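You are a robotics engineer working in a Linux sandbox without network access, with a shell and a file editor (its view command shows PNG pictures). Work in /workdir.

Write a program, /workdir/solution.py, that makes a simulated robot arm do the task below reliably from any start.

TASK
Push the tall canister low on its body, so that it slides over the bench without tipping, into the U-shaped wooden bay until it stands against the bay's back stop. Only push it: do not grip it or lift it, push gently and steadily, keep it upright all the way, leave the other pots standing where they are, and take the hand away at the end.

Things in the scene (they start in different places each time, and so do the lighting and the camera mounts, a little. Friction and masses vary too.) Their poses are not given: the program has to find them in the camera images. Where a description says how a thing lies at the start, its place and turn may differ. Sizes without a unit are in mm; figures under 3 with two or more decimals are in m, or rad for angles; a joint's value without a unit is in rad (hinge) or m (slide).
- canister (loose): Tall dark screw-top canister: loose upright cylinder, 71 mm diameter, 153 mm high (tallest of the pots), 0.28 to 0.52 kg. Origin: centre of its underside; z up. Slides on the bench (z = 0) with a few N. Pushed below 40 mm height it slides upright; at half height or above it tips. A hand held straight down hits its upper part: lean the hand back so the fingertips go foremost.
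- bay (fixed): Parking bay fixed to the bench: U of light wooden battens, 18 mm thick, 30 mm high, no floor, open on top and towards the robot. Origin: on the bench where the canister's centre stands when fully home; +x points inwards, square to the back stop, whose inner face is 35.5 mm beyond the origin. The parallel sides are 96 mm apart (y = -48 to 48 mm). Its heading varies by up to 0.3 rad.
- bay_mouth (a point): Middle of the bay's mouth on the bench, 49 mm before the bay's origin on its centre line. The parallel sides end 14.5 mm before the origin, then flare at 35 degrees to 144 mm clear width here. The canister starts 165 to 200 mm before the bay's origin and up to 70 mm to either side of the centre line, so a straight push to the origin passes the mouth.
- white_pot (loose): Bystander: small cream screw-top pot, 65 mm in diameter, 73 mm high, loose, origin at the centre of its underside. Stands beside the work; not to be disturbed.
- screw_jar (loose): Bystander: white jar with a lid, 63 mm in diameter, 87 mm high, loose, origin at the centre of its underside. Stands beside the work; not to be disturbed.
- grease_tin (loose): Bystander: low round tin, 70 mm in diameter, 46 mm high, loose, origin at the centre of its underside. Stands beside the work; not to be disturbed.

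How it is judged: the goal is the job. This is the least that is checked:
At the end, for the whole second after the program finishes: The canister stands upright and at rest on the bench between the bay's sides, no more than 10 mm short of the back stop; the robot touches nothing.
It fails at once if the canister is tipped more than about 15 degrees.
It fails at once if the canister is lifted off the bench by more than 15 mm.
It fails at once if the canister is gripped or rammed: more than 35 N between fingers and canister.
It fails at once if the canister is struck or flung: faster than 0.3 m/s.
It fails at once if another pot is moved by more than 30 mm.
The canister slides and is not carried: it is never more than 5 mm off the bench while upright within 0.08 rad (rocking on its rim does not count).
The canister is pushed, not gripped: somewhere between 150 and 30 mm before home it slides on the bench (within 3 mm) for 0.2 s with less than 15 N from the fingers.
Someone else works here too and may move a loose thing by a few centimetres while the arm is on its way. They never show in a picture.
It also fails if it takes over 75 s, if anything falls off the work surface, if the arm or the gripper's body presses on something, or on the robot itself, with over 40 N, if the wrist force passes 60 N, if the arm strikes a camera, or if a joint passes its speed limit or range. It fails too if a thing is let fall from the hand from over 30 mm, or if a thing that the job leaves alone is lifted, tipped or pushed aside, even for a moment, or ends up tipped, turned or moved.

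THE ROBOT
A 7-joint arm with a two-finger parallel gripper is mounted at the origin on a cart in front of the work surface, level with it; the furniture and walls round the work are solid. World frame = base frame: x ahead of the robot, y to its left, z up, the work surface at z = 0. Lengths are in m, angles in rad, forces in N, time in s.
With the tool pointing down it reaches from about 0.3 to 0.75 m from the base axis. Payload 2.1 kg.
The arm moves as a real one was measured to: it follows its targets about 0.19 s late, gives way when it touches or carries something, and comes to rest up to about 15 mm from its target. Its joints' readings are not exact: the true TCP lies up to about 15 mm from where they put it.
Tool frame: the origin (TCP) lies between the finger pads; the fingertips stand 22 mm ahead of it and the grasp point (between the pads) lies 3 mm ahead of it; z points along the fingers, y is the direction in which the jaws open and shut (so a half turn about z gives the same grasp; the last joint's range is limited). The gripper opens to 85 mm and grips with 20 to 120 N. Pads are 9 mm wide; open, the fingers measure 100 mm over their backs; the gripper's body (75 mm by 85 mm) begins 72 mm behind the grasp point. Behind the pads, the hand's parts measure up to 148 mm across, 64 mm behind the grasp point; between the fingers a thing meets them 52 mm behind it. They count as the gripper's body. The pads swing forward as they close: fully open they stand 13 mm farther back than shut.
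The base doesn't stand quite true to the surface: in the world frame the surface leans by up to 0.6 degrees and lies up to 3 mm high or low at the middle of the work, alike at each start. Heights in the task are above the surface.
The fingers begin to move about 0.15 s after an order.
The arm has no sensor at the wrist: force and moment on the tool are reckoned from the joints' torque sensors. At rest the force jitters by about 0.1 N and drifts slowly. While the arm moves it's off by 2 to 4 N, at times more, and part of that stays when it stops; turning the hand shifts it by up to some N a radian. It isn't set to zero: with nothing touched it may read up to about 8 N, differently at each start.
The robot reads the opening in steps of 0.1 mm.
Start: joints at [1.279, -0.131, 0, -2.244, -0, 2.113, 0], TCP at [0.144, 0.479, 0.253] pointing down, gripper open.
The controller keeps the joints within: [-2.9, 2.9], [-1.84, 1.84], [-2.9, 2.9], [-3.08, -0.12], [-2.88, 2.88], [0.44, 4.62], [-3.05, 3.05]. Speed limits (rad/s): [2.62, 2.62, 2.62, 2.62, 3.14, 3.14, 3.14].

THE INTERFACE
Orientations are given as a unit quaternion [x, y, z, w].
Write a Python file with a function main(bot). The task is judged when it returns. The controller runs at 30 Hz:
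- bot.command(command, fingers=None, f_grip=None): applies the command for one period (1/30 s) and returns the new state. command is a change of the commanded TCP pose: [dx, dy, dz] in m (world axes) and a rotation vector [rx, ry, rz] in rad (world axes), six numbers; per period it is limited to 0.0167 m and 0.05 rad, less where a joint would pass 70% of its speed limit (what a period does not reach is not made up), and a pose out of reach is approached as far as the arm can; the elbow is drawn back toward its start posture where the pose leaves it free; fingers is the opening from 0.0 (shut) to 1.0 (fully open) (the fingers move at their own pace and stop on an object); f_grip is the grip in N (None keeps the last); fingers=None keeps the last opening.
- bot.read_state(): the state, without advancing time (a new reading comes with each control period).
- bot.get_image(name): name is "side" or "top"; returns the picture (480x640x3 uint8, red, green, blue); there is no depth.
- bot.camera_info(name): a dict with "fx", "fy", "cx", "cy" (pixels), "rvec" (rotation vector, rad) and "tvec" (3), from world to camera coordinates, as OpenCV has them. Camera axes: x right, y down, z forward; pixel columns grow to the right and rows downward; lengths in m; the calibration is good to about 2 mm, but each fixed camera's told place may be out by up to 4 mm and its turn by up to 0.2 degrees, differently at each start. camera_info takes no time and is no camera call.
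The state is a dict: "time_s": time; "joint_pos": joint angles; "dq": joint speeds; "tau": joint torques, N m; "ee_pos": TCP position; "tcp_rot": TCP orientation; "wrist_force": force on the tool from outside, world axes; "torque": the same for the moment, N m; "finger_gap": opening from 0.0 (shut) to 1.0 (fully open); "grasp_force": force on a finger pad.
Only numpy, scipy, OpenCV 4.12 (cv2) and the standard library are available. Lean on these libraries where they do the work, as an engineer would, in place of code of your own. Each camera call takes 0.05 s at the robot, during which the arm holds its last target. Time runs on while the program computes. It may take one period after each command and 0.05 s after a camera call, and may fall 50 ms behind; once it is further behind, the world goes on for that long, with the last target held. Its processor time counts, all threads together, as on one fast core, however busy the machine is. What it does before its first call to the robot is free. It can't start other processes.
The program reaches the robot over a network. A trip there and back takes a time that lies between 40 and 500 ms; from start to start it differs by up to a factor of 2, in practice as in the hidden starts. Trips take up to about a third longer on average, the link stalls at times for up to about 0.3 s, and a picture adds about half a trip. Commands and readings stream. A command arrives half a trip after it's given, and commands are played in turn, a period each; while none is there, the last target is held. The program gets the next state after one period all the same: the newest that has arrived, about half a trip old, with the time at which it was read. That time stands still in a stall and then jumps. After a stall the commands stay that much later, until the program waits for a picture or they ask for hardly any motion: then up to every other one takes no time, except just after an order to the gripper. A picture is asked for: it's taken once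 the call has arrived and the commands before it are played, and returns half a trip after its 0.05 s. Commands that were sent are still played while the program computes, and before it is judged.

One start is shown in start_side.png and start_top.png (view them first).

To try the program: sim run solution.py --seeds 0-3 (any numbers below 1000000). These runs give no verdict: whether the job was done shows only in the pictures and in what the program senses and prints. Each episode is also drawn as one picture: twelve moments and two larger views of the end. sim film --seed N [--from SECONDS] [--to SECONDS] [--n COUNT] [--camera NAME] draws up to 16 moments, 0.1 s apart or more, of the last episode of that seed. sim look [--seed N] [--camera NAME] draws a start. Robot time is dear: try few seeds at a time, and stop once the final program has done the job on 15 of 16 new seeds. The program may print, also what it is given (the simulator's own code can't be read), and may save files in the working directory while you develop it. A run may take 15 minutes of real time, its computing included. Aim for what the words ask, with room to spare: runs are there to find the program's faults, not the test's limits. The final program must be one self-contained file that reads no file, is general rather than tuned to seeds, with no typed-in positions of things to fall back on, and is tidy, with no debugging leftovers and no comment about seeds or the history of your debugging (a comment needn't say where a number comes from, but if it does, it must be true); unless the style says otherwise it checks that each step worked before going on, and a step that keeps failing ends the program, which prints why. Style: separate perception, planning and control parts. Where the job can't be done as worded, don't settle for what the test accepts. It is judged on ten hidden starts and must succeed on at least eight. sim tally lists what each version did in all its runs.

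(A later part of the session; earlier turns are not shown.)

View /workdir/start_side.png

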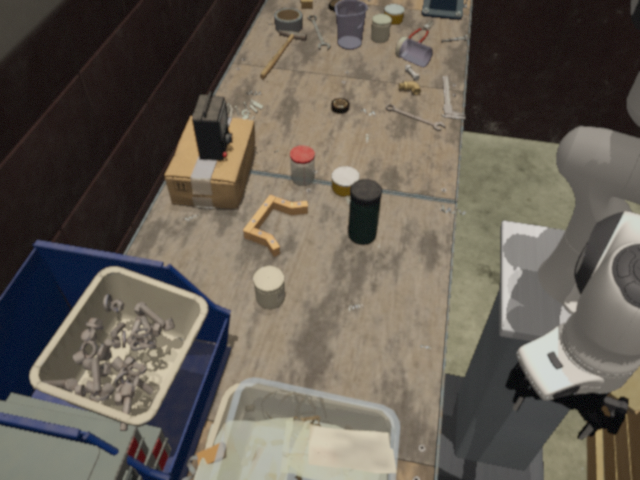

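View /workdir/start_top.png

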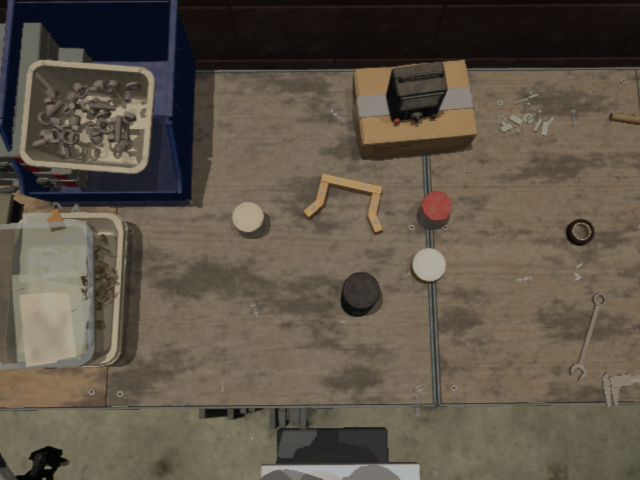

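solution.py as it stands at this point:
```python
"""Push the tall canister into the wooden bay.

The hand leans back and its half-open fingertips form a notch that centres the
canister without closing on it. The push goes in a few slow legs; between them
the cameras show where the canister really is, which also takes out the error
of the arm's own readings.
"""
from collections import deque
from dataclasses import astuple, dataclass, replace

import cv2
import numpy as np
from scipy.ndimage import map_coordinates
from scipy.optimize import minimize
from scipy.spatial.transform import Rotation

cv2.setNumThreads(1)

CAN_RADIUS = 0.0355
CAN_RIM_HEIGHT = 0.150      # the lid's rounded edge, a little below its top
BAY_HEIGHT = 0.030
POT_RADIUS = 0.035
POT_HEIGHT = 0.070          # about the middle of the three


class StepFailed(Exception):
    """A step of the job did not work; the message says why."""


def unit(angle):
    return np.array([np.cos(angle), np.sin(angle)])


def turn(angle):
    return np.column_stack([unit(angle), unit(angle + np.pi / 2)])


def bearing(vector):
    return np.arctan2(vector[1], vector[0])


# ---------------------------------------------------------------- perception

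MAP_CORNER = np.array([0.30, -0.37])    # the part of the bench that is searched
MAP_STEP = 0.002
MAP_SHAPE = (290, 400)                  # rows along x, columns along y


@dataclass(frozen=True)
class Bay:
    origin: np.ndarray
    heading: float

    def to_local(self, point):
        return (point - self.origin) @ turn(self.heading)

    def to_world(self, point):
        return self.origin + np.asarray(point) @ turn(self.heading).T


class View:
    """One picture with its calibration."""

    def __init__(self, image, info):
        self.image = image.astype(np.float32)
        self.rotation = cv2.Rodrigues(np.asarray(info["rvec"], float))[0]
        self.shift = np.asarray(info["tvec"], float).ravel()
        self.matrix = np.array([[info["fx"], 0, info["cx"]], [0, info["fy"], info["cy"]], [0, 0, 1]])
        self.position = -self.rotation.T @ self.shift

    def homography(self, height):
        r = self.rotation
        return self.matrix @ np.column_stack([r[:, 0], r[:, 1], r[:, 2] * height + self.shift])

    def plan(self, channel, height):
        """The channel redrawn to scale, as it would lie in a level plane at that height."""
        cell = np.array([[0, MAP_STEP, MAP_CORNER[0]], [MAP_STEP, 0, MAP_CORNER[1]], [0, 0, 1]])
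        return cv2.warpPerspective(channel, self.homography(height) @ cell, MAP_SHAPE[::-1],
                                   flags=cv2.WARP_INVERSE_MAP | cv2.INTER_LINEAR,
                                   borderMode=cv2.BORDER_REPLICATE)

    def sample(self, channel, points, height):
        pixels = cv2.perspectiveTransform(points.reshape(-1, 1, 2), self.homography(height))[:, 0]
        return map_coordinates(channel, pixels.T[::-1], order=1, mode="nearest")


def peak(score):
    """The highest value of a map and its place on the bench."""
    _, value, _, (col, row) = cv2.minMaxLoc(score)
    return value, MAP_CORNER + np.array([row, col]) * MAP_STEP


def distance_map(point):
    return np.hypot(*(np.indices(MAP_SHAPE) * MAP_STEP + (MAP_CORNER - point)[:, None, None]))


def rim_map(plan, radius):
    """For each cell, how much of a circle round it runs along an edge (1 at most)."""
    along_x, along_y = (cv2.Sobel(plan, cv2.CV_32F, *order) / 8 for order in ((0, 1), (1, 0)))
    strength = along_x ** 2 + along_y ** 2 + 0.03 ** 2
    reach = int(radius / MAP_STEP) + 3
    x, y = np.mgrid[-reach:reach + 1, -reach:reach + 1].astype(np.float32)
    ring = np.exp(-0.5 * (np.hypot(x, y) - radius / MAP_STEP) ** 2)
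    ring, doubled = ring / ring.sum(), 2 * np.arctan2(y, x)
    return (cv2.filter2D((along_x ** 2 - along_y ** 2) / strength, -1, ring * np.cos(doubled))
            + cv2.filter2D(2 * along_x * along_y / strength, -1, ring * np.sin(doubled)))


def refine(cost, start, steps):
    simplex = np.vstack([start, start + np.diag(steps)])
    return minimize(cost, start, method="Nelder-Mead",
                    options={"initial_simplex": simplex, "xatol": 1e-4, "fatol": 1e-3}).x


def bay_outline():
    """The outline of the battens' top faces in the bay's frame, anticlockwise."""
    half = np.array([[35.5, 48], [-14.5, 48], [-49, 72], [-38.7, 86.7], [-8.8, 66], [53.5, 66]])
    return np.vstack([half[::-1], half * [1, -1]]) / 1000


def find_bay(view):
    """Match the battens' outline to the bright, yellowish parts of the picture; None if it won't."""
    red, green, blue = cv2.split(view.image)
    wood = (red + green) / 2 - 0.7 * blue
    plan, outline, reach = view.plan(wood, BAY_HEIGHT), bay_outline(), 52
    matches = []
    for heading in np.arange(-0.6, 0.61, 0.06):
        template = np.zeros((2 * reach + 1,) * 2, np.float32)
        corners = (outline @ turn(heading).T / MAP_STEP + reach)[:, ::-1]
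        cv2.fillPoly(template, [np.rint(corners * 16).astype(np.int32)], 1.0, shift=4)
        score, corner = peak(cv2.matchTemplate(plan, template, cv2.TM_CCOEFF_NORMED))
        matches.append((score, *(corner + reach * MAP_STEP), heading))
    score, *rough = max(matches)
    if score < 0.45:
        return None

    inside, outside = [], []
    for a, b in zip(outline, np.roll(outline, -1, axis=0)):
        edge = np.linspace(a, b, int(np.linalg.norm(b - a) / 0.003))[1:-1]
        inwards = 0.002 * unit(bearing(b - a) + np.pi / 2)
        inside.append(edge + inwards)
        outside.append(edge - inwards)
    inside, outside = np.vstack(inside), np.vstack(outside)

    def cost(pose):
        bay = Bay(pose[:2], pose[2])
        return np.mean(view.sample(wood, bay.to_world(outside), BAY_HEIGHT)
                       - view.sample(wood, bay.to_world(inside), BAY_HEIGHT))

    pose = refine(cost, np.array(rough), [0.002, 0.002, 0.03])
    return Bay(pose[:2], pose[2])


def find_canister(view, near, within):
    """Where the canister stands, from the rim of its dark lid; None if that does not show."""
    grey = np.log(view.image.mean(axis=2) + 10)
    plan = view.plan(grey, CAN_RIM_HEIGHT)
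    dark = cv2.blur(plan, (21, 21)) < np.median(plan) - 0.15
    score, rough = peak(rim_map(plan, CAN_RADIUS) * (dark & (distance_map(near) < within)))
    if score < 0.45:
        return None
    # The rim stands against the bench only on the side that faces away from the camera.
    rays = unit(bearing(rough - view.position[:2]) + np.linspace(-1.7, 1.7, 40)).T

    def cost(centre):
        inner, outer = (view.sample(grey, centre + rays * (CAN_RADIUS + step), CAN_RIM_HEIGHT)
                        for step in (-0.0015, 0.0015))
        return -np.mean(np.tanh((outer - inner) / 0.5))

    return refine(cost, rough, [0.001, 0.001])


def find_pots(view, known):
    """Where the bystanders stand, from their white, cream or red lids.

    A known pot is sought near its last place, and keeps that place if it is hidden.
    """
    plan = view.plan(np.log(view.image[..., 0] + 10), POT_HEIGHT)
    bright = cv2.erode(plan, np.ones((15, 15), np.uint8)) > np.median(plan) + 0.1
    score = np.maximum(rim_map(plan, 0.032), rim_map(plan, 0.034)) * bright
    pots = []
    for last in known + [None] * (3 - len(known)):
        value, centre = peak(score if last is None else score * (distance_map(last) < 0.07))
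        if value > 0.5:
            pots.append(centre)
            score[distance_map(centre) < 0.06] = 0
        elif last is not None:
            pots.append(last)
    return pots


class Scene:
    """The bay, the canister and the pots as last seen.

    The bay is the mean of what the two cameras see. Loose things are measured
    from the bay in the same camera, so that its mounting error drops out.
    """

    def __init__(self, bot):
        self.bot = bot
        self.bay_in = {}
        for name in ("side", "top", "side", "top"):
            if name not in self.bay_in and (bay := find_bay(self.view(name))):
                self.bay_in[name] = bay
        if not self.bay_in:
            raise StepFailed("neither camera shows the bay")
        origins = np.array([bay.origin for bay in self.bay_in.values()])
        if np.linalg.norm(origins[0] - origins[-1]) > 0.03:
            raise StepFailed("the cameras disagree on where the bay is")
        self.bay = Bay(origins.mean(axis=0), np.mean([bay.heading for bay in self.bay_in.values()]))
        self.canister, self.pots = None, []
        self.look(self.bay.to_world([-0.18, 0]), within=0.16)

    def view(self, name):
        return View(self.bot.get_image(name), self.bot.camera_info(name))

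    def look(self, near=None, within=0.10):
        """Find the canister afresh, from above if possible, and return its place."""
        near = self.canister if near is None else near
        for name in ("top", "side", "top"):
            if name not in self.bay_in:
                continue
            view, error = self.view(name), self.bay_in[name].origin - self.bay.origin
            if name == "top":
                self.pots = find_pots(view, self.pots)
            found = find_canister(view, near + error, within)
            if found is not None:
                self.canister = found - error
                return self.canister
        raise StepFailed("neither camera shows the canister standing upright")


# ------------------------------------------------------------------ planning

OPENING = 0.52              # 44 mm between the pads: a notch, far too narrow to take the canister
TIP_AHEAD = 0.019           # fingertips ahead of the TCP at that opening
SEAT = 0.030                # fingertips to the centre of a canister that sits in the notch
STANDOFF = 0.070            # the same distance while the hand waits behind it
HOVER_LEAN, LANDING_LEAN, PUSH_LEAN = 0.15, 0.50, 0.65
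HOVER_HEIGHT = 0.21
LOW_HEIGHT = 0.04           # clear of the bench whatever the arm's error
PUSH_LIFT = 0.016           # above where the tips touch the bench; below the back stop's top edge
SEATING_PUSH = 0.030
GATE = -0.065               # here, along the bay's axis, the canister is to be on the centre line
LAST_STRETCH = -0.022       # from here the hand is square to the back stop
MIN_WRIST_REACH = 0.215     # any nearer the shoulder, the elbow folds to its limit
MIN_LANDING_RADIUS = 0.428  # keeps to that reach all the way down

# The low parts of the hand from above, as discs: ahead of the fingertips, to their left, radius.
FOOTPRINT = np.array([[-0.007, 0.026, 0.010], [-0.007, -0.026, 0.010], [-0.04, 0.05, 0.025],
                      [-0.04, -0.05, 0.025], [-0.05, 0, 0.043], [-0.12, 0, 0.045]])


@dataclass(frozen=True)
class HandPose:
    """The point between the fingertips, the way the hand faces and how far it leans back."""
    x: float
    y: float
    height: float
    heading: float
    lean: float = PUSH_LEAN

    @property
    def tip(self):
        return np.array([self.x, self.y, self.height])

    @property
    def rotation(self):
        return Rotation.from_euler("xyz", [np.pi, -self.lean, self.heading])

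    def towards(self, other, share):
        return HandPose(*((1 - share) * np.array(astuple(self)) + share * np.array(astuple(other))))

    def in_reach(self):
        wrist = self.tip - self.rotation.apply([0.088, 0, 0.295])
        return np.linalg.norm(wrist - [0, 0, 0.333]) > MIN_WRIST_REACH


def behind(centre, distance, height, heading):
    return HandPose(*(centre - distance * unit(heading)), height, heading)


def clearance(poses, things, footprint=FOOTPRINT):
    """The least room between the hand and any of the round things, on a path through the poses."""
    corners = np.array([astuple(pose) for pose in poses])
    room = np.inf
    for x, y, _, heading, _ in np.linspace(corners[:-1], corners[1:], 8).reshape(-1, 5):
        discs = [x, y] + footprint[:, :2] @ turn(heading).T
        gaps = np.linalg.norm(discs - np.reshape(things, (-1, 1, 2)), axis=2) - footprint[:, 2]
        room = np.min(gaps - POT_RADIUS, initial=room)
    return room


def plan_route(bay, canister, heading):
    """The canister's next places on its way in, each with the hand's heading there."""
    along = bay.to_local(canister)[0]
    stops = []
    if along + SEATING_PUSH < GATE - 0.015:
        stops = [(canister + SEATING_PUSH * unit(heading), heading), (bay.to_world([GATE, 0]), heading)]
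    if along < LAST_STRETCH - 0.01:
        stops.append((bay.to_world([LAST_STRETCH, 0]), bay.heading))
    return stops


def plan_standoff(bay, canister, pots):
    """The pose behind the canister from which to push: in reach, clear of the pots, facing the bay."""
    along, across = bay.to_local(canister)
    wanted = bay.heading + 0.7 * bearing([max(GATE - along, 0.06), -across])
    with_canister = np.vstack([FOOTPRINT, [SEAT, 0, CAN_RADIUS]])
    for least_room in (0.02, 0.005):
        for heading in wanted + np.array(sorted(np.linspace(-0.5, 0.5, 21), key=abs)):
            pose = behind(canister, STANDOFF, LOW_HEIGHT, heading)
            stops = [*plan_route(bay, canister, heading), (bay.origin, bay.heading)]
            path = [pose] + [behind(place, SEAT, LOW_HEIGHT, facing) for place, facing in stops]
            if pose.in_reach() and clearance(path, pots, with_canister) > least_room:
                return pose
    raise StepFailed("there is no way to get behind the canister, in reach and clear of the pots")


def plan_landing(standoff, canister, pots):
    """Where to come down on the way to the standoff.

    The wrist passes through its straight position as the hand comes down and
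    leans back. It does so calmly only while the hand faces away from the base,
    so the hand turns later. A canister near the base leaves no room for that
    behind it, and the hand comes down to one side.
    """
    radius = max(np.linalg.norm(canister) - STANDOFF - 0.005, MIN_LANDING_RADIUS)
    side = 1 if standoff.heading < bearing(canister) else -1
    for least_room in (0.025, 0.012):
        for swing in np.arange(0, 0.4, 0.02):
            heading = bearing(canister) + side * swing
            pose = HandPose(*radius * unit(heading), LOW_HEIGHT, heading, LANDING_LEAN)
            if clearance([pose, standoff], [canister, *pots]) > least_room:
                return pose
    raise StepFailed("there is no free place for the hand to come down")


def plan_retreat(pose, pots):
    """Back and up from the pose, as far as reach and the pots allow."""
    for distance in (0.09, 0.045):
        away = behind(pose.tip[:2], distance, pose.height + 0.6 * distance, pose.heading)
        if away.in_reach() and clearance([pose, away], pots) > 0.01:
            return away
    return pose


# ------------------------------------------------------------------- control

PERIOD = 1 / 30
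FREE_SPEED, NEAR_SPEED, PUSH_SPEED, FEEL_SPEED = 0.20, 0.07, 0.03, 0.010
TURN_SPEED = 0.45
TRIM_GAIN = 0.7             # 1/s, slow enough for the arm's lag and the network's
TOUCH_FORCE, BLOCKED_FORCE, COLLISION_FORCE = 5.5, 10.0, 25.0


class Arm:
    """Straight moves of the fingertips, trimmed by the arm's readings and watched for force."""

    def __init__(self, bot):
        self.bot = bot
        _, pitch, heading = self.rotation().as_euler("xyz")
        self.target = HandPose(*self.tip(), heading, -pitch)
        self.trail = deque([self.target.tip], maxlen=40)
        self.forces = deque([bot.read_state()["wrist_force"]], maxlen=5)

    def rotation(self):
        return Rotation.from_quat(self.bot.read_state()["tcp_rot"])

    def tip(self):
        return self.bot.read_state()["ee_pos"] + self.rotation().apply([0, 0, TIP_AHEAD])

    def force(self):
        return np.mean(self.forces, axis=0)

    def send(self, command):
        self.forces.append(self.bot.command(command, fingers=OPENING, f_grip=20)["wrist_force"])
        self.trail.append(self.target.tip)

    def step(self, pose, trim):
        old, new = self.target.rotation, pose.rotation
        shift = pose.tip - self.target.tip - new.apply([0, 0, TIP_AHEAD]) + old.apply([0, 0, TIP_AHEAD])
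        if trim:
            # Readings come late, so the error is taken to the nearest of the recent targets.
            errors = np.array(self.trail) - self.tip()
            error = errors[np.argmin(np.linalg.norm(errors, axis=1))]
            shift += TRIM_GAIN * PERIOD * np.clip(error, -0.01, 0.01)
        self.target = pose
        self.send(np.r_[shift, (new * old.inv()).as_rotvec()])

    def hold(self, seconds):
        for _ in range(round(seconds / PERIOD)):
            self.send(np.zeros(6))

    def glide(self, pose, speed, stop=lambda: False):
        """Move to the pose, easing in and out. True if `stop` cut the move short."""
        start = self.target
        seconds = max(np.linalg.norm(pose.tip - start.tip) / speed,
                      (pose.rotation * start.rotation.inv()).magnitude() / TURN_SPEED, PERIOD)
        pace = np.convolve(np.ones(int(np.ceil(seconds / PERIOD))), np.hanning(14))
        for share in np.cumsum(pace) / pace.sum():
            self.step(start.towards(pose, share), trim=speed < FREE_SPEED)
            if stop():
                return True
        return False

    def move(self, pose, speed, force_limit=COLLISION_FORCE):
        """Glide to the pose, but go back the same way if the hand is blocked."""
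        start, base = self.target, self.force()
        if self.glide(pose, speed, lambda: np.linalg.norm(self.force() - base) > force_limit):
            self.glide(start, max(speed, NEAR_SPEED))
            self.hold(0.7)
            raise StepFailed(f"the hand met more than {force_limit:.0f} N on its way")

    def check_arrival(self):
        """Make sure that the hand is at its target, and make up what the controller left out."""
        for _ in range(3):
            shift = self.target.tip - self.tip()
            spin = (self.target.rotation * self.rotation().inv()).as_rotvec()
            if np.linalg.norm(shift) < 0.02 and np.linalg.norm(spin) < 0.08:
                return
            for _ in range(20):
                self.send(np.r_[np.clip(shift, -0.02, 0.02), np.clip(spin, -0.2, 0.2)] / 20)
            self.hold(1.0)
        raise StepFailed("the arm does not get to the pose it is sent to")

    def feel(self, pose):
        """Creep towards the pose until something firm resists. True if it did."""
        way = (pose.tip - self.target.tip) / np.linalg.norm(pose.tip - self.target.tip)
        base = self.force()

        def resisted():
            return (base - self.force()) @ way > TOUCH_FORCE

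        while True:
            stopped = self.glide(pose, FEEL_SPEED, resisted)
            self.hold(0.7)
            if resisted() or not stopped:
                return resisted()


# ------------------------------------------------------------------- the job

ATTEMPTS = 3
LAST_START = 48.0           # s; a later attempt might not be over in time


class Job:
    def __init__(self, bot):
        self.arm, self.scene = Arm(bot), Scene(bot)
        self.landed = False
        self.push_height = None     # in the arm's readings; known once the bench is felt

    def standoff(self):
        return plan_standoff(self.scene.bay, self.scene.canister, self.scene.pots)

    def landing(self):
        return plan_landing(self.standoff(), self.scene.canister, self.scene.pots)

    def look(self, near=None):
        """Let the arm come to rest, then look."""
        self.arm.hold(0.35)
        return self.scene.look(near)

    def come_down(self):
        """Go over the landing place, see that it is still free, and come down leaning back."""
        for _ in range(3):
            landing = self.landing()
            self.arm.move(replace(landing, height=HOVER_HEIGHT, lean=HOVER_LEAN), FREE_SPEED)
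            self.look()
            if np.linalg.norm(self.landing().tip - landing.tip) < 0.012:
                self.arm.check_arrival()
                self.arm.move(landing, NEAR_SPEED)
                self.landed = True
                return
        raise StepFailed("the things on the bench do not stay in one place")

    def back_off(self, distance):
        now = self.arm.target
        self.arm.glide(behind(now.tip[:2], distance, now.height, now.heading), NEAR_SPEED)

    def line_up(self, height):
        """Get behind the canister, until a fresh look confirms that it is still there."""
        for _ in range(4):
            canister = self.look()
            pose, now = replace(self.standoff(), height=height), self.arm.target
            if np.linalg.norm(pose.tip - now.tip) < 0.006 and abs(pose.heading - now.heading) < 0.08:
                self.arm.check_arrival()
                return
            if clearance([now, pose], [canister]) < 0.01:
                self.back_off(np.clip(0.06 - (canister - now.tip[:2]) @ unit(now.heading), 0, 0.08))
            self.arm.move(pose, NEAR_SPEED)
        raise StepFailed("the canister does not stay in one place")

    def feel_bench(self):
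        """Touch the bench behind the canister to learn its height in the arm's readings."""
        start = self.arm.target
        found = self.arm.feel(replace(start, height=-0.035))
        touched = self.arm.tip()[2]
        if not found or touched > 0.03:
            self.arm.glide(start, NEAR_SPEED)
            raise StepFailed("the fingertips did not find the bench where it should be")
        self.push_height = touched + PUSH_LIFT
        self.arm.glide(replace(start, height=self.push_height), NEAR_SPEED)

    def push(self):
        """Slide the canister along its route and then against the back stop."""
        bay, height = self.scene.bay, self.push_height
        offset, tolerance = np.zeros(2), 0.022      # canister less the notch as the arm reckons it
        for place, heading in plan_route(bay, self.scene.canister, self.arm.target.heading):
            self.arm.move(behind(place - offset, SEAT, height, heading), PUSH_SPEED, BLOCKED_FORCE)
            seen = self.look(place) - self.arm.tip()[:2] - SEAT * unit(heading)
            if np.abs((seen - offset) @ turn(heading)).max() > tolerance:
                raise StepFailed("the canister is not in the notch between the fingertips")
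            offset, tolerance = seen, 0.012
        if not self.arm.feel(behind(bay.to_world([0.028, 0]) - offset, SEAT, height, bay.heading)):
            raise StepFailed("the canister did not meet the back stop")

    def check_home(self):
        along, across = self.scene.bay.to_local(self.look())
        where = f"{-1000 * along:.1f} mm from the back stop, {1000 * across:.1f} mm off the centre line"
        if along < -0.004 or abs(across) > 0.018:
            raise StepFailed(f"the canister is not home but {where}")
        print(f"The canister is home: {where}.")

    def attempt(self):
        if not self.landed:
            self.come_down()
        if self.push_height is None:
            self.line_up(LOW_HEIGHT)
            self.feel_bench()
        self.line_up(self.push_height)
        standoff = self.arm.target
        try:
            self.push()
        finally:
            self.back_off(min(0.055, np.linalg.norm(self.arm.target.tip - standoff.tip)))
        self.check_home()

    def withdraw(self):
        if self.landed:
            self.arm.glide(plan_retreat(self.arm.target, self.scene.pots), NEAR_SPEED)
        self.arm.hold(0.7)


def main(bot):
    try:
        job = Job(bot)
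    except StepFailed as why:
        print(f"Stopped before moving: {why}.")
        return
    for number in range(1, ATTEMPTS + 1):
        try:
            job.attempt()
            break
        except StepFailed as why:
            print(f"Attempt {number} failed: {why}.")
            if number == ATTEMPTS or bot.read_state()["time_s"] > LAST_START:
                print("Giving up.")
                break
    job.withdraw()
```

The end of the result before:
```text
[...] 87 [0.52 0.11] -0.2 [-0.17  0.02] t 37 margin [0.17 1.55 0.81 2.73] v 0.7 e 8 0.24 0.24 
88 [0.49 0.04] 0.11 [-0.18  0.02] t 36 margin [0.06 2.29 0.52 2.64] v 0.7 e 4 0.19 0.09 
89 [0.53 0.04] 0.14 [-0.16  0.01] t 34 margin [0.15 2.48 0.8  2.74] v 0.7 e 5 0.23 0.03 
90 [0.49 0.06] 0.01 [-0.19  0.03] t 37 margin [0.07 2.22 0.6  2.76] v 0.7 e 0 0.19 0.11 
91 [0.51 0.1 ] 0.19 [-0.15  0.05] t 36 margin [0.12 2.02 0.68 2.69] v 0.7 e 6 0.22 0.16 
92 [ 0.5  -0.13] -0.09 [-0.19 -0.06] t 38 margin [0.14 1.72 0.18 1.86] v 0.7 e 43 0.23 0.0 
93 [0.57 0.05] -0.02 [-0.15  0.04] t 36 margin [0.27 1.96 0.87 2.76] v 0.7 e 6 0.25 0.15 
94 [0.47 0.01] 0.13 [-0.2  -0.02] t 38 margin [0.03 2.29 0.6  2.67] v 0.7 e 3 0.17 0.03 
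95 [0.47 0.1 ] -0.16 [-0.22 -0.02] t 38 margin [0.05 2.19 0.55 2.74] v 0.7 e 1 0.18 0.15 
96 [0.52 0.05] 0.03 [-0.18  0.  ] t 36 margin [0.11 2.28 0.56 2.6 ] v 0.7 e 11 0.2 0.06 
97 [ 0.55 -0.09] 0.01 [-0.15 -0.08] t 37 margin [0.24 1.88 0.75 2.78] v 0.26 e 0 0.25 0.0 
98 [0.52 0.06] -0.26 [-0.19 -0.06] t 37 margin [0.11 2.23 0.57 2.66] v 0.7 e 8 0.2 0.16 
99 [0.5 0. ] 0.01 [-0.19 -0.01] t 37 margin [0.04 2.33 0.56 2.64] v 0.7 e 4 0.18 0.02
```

```bash
cd /workdir; cat > dev_tail.py <<'E'

# ---- development wrapper
import pickle
class Spy:
    def __init__(s,bot):
        s.b=bot;s.L=[];s.n=0;s.tag='%d'%int(abs(bot.camera_info('top')['tvec'][0])*1e7);s.I=[]
    def read_state(s):return s.b.read_state()
    def camera_info(s,n):return s.b.camera_info(n)
    def get_image(s,n):
        im=s.b.get_image(n);s.I.append((s.b.read_state()['time_s'],n,im));return im
    def command(s,c,**k):
        r=s.b.command(c,**k);s.L.append((np.array(c),r));return r
_main=main
def main(bot):
    spy=Spy(bot);_look=Scene.look;_fb=Job.feel_bench
    def look(self,near=None,within=.1):
        old=self.canister;oldp=list(self.pots);c=_look(self,near,within);s=bot.read_state();R=Rotation.from_quat(s['tcp_rot']);tip=s['ee_pos']+R.apply([0,0,.019]);h=R.as_euler('xyz')[2]
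        mv=max([np.linalg.norm(a-b) for a,b in zip(oldp,self.pots)],default=0)
        print('  t%.1f %s can'%(s['time_s'],spy.I[-1][1]),(1e3*self.bay.to_local(c)).round(1),'rel',(1e3*(c-tip[:2])@turn(h)).round(),'z%.0f'%(tip[2]*1e3),'pots',len(self.pots),round(mv*1e3),s['joint_pos'].round(1),*([c.round(3),round(self.bay.heading,2)] if old is None else []));return c
    def fb(self):_fb(self);print('  bench %.1f'%(1e3*(self.push_height-PUSH_LIFT)))
    Scene.look=look;Job.feel_bench=fb
    _main(spy);Q=np.array([l[1]['joint_pos'] for l in spy.L]);print(spy.tag,'qmin',Q.min(0).round(2),'qmax',Q.max(0).round(2))
    pickle.dump(({n:bot.camera_info(n) for n in('top','side')},spy.L,spy.I),open(f'exp/r{spy.tag}.pkl','wb'))
E
python3 - <<'E'
s=open('solution.py').read()
s=s.replace("    radius = max(np.linalg.norm(canister) - STANDOFF - 0.005, MIN_LANDING_RADIUS)\n","").replace("HandPose(*radius * unit","HandPose(*LANDING_RADIUS * unit").replace("MIN_LANDING_RADIUS = 0.428  # keeps to that reach all the way down","LANDING_RADIUS = 0.428      # from the base axis; keeps to that reach all the way down")
open('solution.py','w').write(s)
E
OMP_NUM_THREADS=1 python3 offline.py 100 | sed 's/.*margin//' | paste - - -; cat solution.py dev_tail.py > dev.py; sim run dev.py --seeds 0-3
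```

```text
 [0.07 1.5  0.77 2.73] v 0.7 e 1 0.21 0.22 	 [0.07 2.08 0.67 2.68] v 0.62 e 0 0.2 0.16 	 [0.03 2.14 0.55 2.49] v 0.7 e 14 0.17 0.0 
 [0.07 1.07 0.95 2.56] v 0.7 e 8 0.21 0.0 	 [0.07 2.35 0.71 2.73] v 0.7 e 1 0.21 0.0 	 [0.03 2.33 0.6  2.64] v 0.7 e 4 0.18 0.07 
 [0.07 1.63 0.77 2.72] v 0.7 e 0 0.21 0.2 	 [0.07 2.24 0.85 2.57] v 0.7 e 8 0.21 0.05 	 [0.07 1.2  0.74 2.43] v 0.7 e 0 0.21 0.33 
 [0.07 2.31 0.75 2.76] v 0.7 e 0 0.21 0.07 	 [0.07 2.17 0.81 2.69] v 0.7 e 2 0.21 0.0 	 [0.07 2.04 0.84 2.53] v 0.7 e 10 0.2 0.01 
 [0.06 2.15 0.6  2.76] v 0.6 e 0 0.19 0.16 	 [0.07 1.69 0.97 2.6 ] v 0.7 e 1 0.21 0.04 	 [0.07 2.45 0.62 2.73] v 0.7 e 1 0.21 0.0 
 [0.07 1.57 0.81 2.69] v 0.66 e 0 0.21 0.24 	 [0.07 1.86 0.77 2.75] v 0.67 e 0 0.21 0.16 	 [0.07 2.24 0.73 2.62] v 0.7 e 5 0.2 0.0 
 [0.07 1.25 0.75 2.7 ] v 0.67 e 0 0.21 0.3 	 [0.03 2.2  0.55 2.77] v 0.7 e 0 0.18 0.14 	 [0.06 2.28 0.5  2.6 ] v 0.7 e 6 0.18 0.09 
 [0.07 2.35 0.64 2.69] v 0.7 e 2 0.21 0.09 	 [0.07 2.44 0.56 2.75] v 0.7 e 0 0.19 0.05 	 [0.07 1.79 0.76 2.66] v 0.7 e 3 0.21 0.19 
 [0.04 2.49 0.55 2.76] v 0.7 e 0 0.18 0.0 	 [0.05 2.4  0.61 2.71] v 0.7 e 0 0.18 0.0 	 [0.07 1.5  0.78 2.73] v 0.7 e 1 0.21 0.21 
 [0.07 1.58 0.72 2.58] v 0.7 e 7 0.21 0.21 	 [0.07 1.78 0.92 2.64] v 0.7 e 0 0.21 0.05 	 [0.07 2.   0.82 2.62] v 0.7 e 4 0.21 0.02 
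 [0.07 1.48 0.72 2.69] v 0.7 e 2 0.21 0.23 	 [0.08 2.17 0.67 2.51] v 0.7 e 12 0.21 0.01 	 [0.05 2.13 0.64 2.69] v 0.55 e 0 0.19 0.12 
 [0.03 2.12 0.56 2.69] v 0.7 e 6 0.17 0.0 	 [0.06 2.09 0.66 2.7 ] v 0.54 e 0 0.2 0.14 	 [0.07 1.94 0.97 2.64] v 0.7 e 4 0.21 0.0 
 [0.03 2.2  0.6  2.64] v 0.7 e 4 0.17 0.0 	 [0.07 2.26 0.6  2.74] v 0.61 e 0 0.19 0.13 	 [0.07 2.34 0.56 2.75] v 0.7 e 0 0.19 0.06 
 [0.07 2.26 0.59 2.62] v 0.7 e 5 0.21 0.1 	 [0.05 2.38 0.55 2.69] v 0.7 e 2 0.19 0.02 	 [0.07 0.99 0.67 2.12] v 0.7 e 0 0.21 0.38 
 [0.07 0.94 0.87 2.28] v 0.7 e 1 0.21 0.0 	 [0.07 1.47 0.81 2.7 ] v 0.7 e 0 0.21 0.2 	 [0.07 2.08 0.81 2.54] v 0.7 e 10 0.2 0.0 
 [0.07 1.97 0.9  2.69] v 0.7 e 1 0.21 0.0 	 [0.07 1.71 0.8  2.72] v 0.7 e 1 0.21 0.16 	 [0.07 1.32 0.71 2.72] v 0.7 e 1 0.21 0.3 
 [0.07 2.35 0.57 2.73] v 0.7 e 1 0.2 0.08 	 [0.07 1.96 0.78 2.77] v 0.7 e 0 0.21 0.15 	 [0.07 2.27 0.72 2.59] v 0.7 e 7 0.21 0.08 
 [0.07 1.35 0.81 2.67] v 0.69 e 0 0.21 0.25 	 [0.06 2.38 0.52 2.68] v 0.7 e 3 0.18 0.07 	 [0.03 2.31 0.56 2.71] v 0.7 e 1 0.17 0.09 
 [0.03 2.16 0.55 2.69] v 0.7 e 2 0.17 0.11 	 [0.07 2.3  0.63 2.76] v 0.7 e 0 0.21 0.14 	 [0.07 1.8  0.96 2.47] v 0.7 e 4 0.21 0.0 
 [0.07 2.36 0.63 2.66] v 0.7 e 3 0.2 0.0 	 [0.07 1.29 0.72 2.7 ] v 0.7 e 1 0.21 0.31 	 [0.07 2.04 0.65 2.63] v 0.7 e 5 0.21 0.16 
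 [0.07 1.49 0.81 2.63] v 0.67 e 0 0.21 0.19 	 [0.07 2.54 0.61 2.8 ] v 0.62 e 0 0.2 0.06 	 [0.06 2.43 0.52 2.72] v 0.7 e 1 0.19 0.05 
 [0.07 2.02 0.72 2.73] v 0.7 e 1 0.21 0.17 	 [0.07 1.18 0.81 2.24] v 0.58 e 0 0.21 0.3 	 [0.03 1.97 0.59 2.7 ] v 0.7 e 0 0.17 0.13 
 [0.07 1.91 0.73 2.64] v 0.7 e 4 0.21 0.17 	 [0.03 2.06 0.59 2.51] v 0.7 e 12 0.17 0.0 	 [0.07 1.7  0.72 2.68] v 0.7 e 3 0.21 0.22 
 [0.07 1.83 0.96 2.64] v 0.7 e 3 0.21 0.0 	 [0.07 1.66 0.74 2.68] v 0.7 e 3 0.21 0.22 	 [0.07 1.81 0.93 2.65] v 0.7 e 3 0.21 0.0 
 [0.07 2.24 0.64 2.69] v 0.7 e 2 0.21 0.07 	 [0.07 2.39 0.76 2.75] v 0.7 e 0 0.21 0.02 	 [0.08 2.21 0.62 2.55] v 0.7 e 9 0.21 0.01 
 [0.06 2.34 0.53 2.76] v 0.7 e 0 0.19 0.0 	 [0.07 2.03 0.87 2.69] v 0.7 e 1 0.21 0.08 	 [0.05 2.34 0.55 2.76] v 0.7 e 0 0.18 0.08 
 [0.07 2.41 0.55 2.7 ] v 0.7 e 2 0.19 0.08 	 [0.07 1.58 0.99 2.14] v 0.7 e 6 0.21 0.0 	 [0.07 2.16 0.69 2.71] v 0.7 e 2 0.21 0.08 
 [0.07 1.47 0.94 2.58] v 0.7 e 6 0.21 0.0 	 [0.07 2.22 0.71 2.67] v 0.7 e 3 0.21 0.13 	 [0.03 2.34 0.56 2.73] v 0.7 e 1 0.18 0.0 
 [0.07 2.17 0.82 2.71] v 0.7 e 1 0.21 0.05 	 [0.07 2.13 0.59 2.64] v 0.7 e 4 0.2 0.11 	 [0.07 2.15 0.77 2.67] v 0.7 e 0 0.21 0.0 
 [0.07 1.55 0.79 2.75] v 0.7 e 0 0.21 0.24 	 [0.06 2.29 0.52 2.64] v 0.7 e 4 0.19 0.09 	 [0.07 2.49 0.59 2.76] v 0.7 e 0 0.2 0.03 
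 [0.07 2.22 0.6  2.76] v 0.7 e 0 0.19 0.11 	 [0.07 2.01 0.68 2.7 ] v 0.7 e 2 0.21 0.16 	 [0.07 1.91 0.94 2.44] v 0.7 e 18 0.21 0.0 
 [0.07 1.93 0.85 2.77] v 0.63 e 0 0.21 0.16 	 [0.03 2.29 0.6  2.67] v 0.7 e 3 0.17 0.03 	 [0.05 2.19 0.55 2.74] v 0.7 e 1 0.18 0.15 
 [0.07 2.3  0.56 2.62] v 0.7 e 5 0.2 0.06 	 [0.08 2.14 0.89 2.49] v 0.7 e 14 0.21 0.01 	 [0.07 2.23 0.57 2.68] v 0.7 e 3 0.2 0.16 
 [0.04 2.33 0.56 2.64] v 0.7 e 4 0.18 0.02 		
seed 0: ran (41.26 s)
  peaks (forces smoothed over 0.04 s; joint_speed as a share of its limit): {'wrist_N': 15.15, 'joint_speed': 0.37}
  printed:
      t1.4 top can [-171.7   57.2] rel [-233. -511.] z233 pots 3 0 [ 1.3 -0.1 -0.  -2.2 -0.   2.1  0. ] [0.566 0.108] -0.29
      t5.2 top can [-171.7   57.2] rel [156.  -2.] z208 pots 3 0 [ 0.4 -0.5 -0.3 -2.7 -0.2  2.3  0.1]
      t8.9 top can [-171.7   57.2] rel [151.  -1.] z38 pots 3 0 [-0.   0.1  0.2 -3.   0.   3.6 -0. ]
      t12.1 top can [-171.7   57.2] rel [65. -3.] z36 pots 3 0 [ 0.6  0.6  0.1 -2.1  1.9  3.9 -0.7]
      bench 11.1
      t18.9 top can [-171.7   57.2] rel [68. -7.] z17 pots 3 0 [ 0.6  0.7  0.1 -2.1  1.8  3.9 -0.6]
      t22.5 top can [-155.5   45.6] rel [22. -4.] z33 pots 3 0 [ 0.5  0.7  0.1 -2.   1.8  3.9 -0.8]
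      t27.3 top can [-70.3   4.8] rel [20. -2.] z25 pots 3 2 [ 0.3  0.8  0.2 -1.8  1.8  3.8 -1. ]
      t30.1 top can [-16.2  -1.2] rel [20. -0.] z23 pots 3 2 [ 0.3  0.7 -0.1 -2.1  1.1  3.5 -0.6]
      t37.0 top can [ 0.5 -2.9] rel [57. -2.] z21 pots 3 0 [ 0.6  0.6 -0.5 -2.3  0.3  3.4  0.3]
    The canister is home: -0.5 mm from the back stop, -2.9 mm off the centre line.
    520485 qmin [-0.03 -0.53 -0.81 -3.   -0.21  2.11 -0.97] qmax [ 1.28  0.76  0.26 -1.82  1.87  3.88  0.29]
seed 1: ran (39.08 s)
  peaks (forces smoothed over 0.04 s; joint_speed as a share of its limit): {'wrist_N': 13.11, 'joint_speed': 0.38}
  printed:
      t1.2 top can [-189.5  -11.5] rel [-324. -465.] z233 pots 3 0 [ 1.3 -0.1 -0.  -2.2  0.   2.1 -0. ] [0.496 0.033] 0.27
      t5.1 top can [-189.4  -11.6] rel [76. -0.] z208 pots 3 0 [ 0.3 -0.5 -0.3 -2.7 -0.2  2.3  0.1]
      t8.8 top can [-189.4  -11.4] rel [72. -2.] z38 pots 3 0 [-0.2  0.1  0.2 -3.   0.   3.6 -0. ]
      t10.7 top can [-189.5  -11.5] rel [71.  2.] z38 pots 3 0 [-0.4  0.3  0.1 -3.  -0.5  3.8 -0.1]
      bench 8.6
      t17.5 top can [-189.5  -11.5] rel [65.  6.] z19 pots 3 0 [-0.4  0.4  0.1 -2.9 -0.5  3.9 -0.2]
      t21.0 top can [-175.2   -6.5] rel [20.  4.] z25 pots 3 0 [-0.4  0.4  0.2 -2.8 -0.4  3.8 -0.2]
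      t25.8 top can [-71.   -0.7] rel [20.  4.] z27 pots 3 0 [-0.3  0.5  0.3 -2.5 -0.3  3.6 -0.2]
      t28.5 top can [-26.5   2.6] rel [19.  4.] z25 pots 3 0 [-0.2  0.5  0.2 -2.4 -0.1  3.6 -0.1]
      t34.9 top can [-0.1 -1.3] rel [55.  0.] z13 pots 3 0 [-0.2  0.6  0.2 -2.4 -0.1  3.6 -0.1]
    The canister is home: 0.1 mm from the back stop, -1.3 mm off the centre line.
    411309 qmin [-0.43 -0.58 -0.3  -3.01 -0.51  2.11 -0.23] qmax [ 1.28  0.58  0.27 -2.25  0.04  3.97  0.16]
seed 2: ran (39.28 s)
  peaks (forces smoothed over 0.04 s; joint_speed as a share of its limit): {'wrist_N': 15.11, 'joint_speed': 0.38}
  printed:
      t1.0 top can [-179.9   31.3] rel [-316. -472.] z233 pots 3 0 [ 1.3 -0.1  0.  -2.2 -0.   2.1 -0. ] [0.505 0.04 ] -0.25
      t4.8 top can [-179.8   31.4] rel [86. -1.] z208 pots 3 0 [ 0.4 -0.5 -0.3 -2.7 -0.2  2.3  0.1]
      t8.4 top can [-179.9   31.2] rel [81. -2.] z38 pots 3 0 [-0.1  0.1  0.2 -3.   0.   3.6 -0. ]
      t10.7 top can [-179.9   31.3] rel [67. -2.] z40 pots 3 0 [ 0.5  0.3  0.1 -2.8  1.2  3.8 -0.1]
      bench 6.6
      t17.5 top can [-179.9   31.2] rel [67. -0.] z17 pots 3 0 [ 1.3  0.5 -0.6 -2.8  0.8  3.6  0.4]
      t21.2 top can [-163.4   25.7] rel [27. -4.] z24 pots 3 0 [ 1.1  0.5 -0.7 -2.7  0.6  3.6  0.4]
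      t25.4 top can [-71.7   3. ] rel [25. -2.] z23 pots 3 0 [ 0.8  0.6 -0.6 -2.5  0.4  3.5  0.4]
      t28.1 top can [-27.7  -0.4] rel [24. -1.] z16 pots 3 0 [ 0.5  0.6 -0.4 -2.4  0.1  3.5  0.3]
      t35.1 top can [0.1 2.8] rel [53.  3.] z17 pots 3 0 [ 0.4  0.5 -0.3 -2.4  0.2  3.6  0.2]
    The canister is home: -0.1 mm from the back stop, 2.8 mm off the centre line.
    540972 qmin [-0.15 -0.57 -0.66 -3.01 -0.22  2.11 -0.11] qmax [ 1.28  0.58  0.3  -2.25  1.16  3.8   0.46]
seed 3: ran (40.81 s)
  peaks (forces smoothed over 0.04 s; joint_speed as a share of its limit): {'wrist_N': 12.08, 'joint_speed': 0.51}
  printed:
      t1.2 top can [-197.    -9.4] rel [-436. -468.] z233 pots 3 0 [ 1.3 -0.1  0.  -2.2 -0.   2.1 -0. ] [ 0.466 -0.075] 0.05
      t6.1 top can [-197.    -9.4] rel [42. 94.] z208 pots 3 0 [-0.  -0.5 -0.3 -2.7 -0.2  2.3  0.2]
      t9.8 top can [-197.    -9.4] rel [37. 93.] z38 pots 3 0 [-0.7  0.1  0.3 -3.   0.1  3.6 -0.1]
      t12.2 top can [-197.    -9.4] rel [72.  0.] z38 pots 3 0 [-0.8  0.3  0.2 -3.  -0.6  3.8 -0.2]
      bench 7.8
      t18.9 top can [-197.    -9.4] rel [66.  5.] z20 pots 3 0 [-0.8  0.4  0.2 -3.  -0.5  3.9 -0.3]
      t22.4 top can [-181.8   -7. ] rel [22.  1.] z23 pots 3 0 [-0.7  0.4  0.3 -2.9 -0.5  3.8 -0.2]
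      t27.4 top can [-71.6  -1.2] rel [21.  0.] z26 pots 3 0 [-0.6  0.5  0.3 -2.6 -0.3  3.7 -0.2]
      t30.0 top can [-26.2   1.2] rel [21. -2.] z23 pots 3 0 [-0.4  0.5  0.2 -2.5 -0.1  3.6 -0.2]
      t36.6 top can [ 0.2 -1.5] rel [56. -5.] z14 pots 3 0 [-0.4  0.5  0.2 -2.5 -0.1  3.6 -0.1]
    The canister is home: -0.2 mm from the back stop, -1.5 mm off the centre line.
    463400 qmin [-0.84 -0.83 -0.39 -3.04 -0.59  2.11 -0.34] qmax [ 1.28  0.55  0.32 -2.25  0.06  3.97  0.22]
seed 0 drawn, picture: /workdir/pics/film_14_0.png
seed 1 drawn, picture: /workdir/pics/film_14_1.png
seed 2 drawn, picture: /workdir/pics/film_14_2.png
seed 3 drawn, picture: /workdir/pics/film_14_3.png
4 run
```

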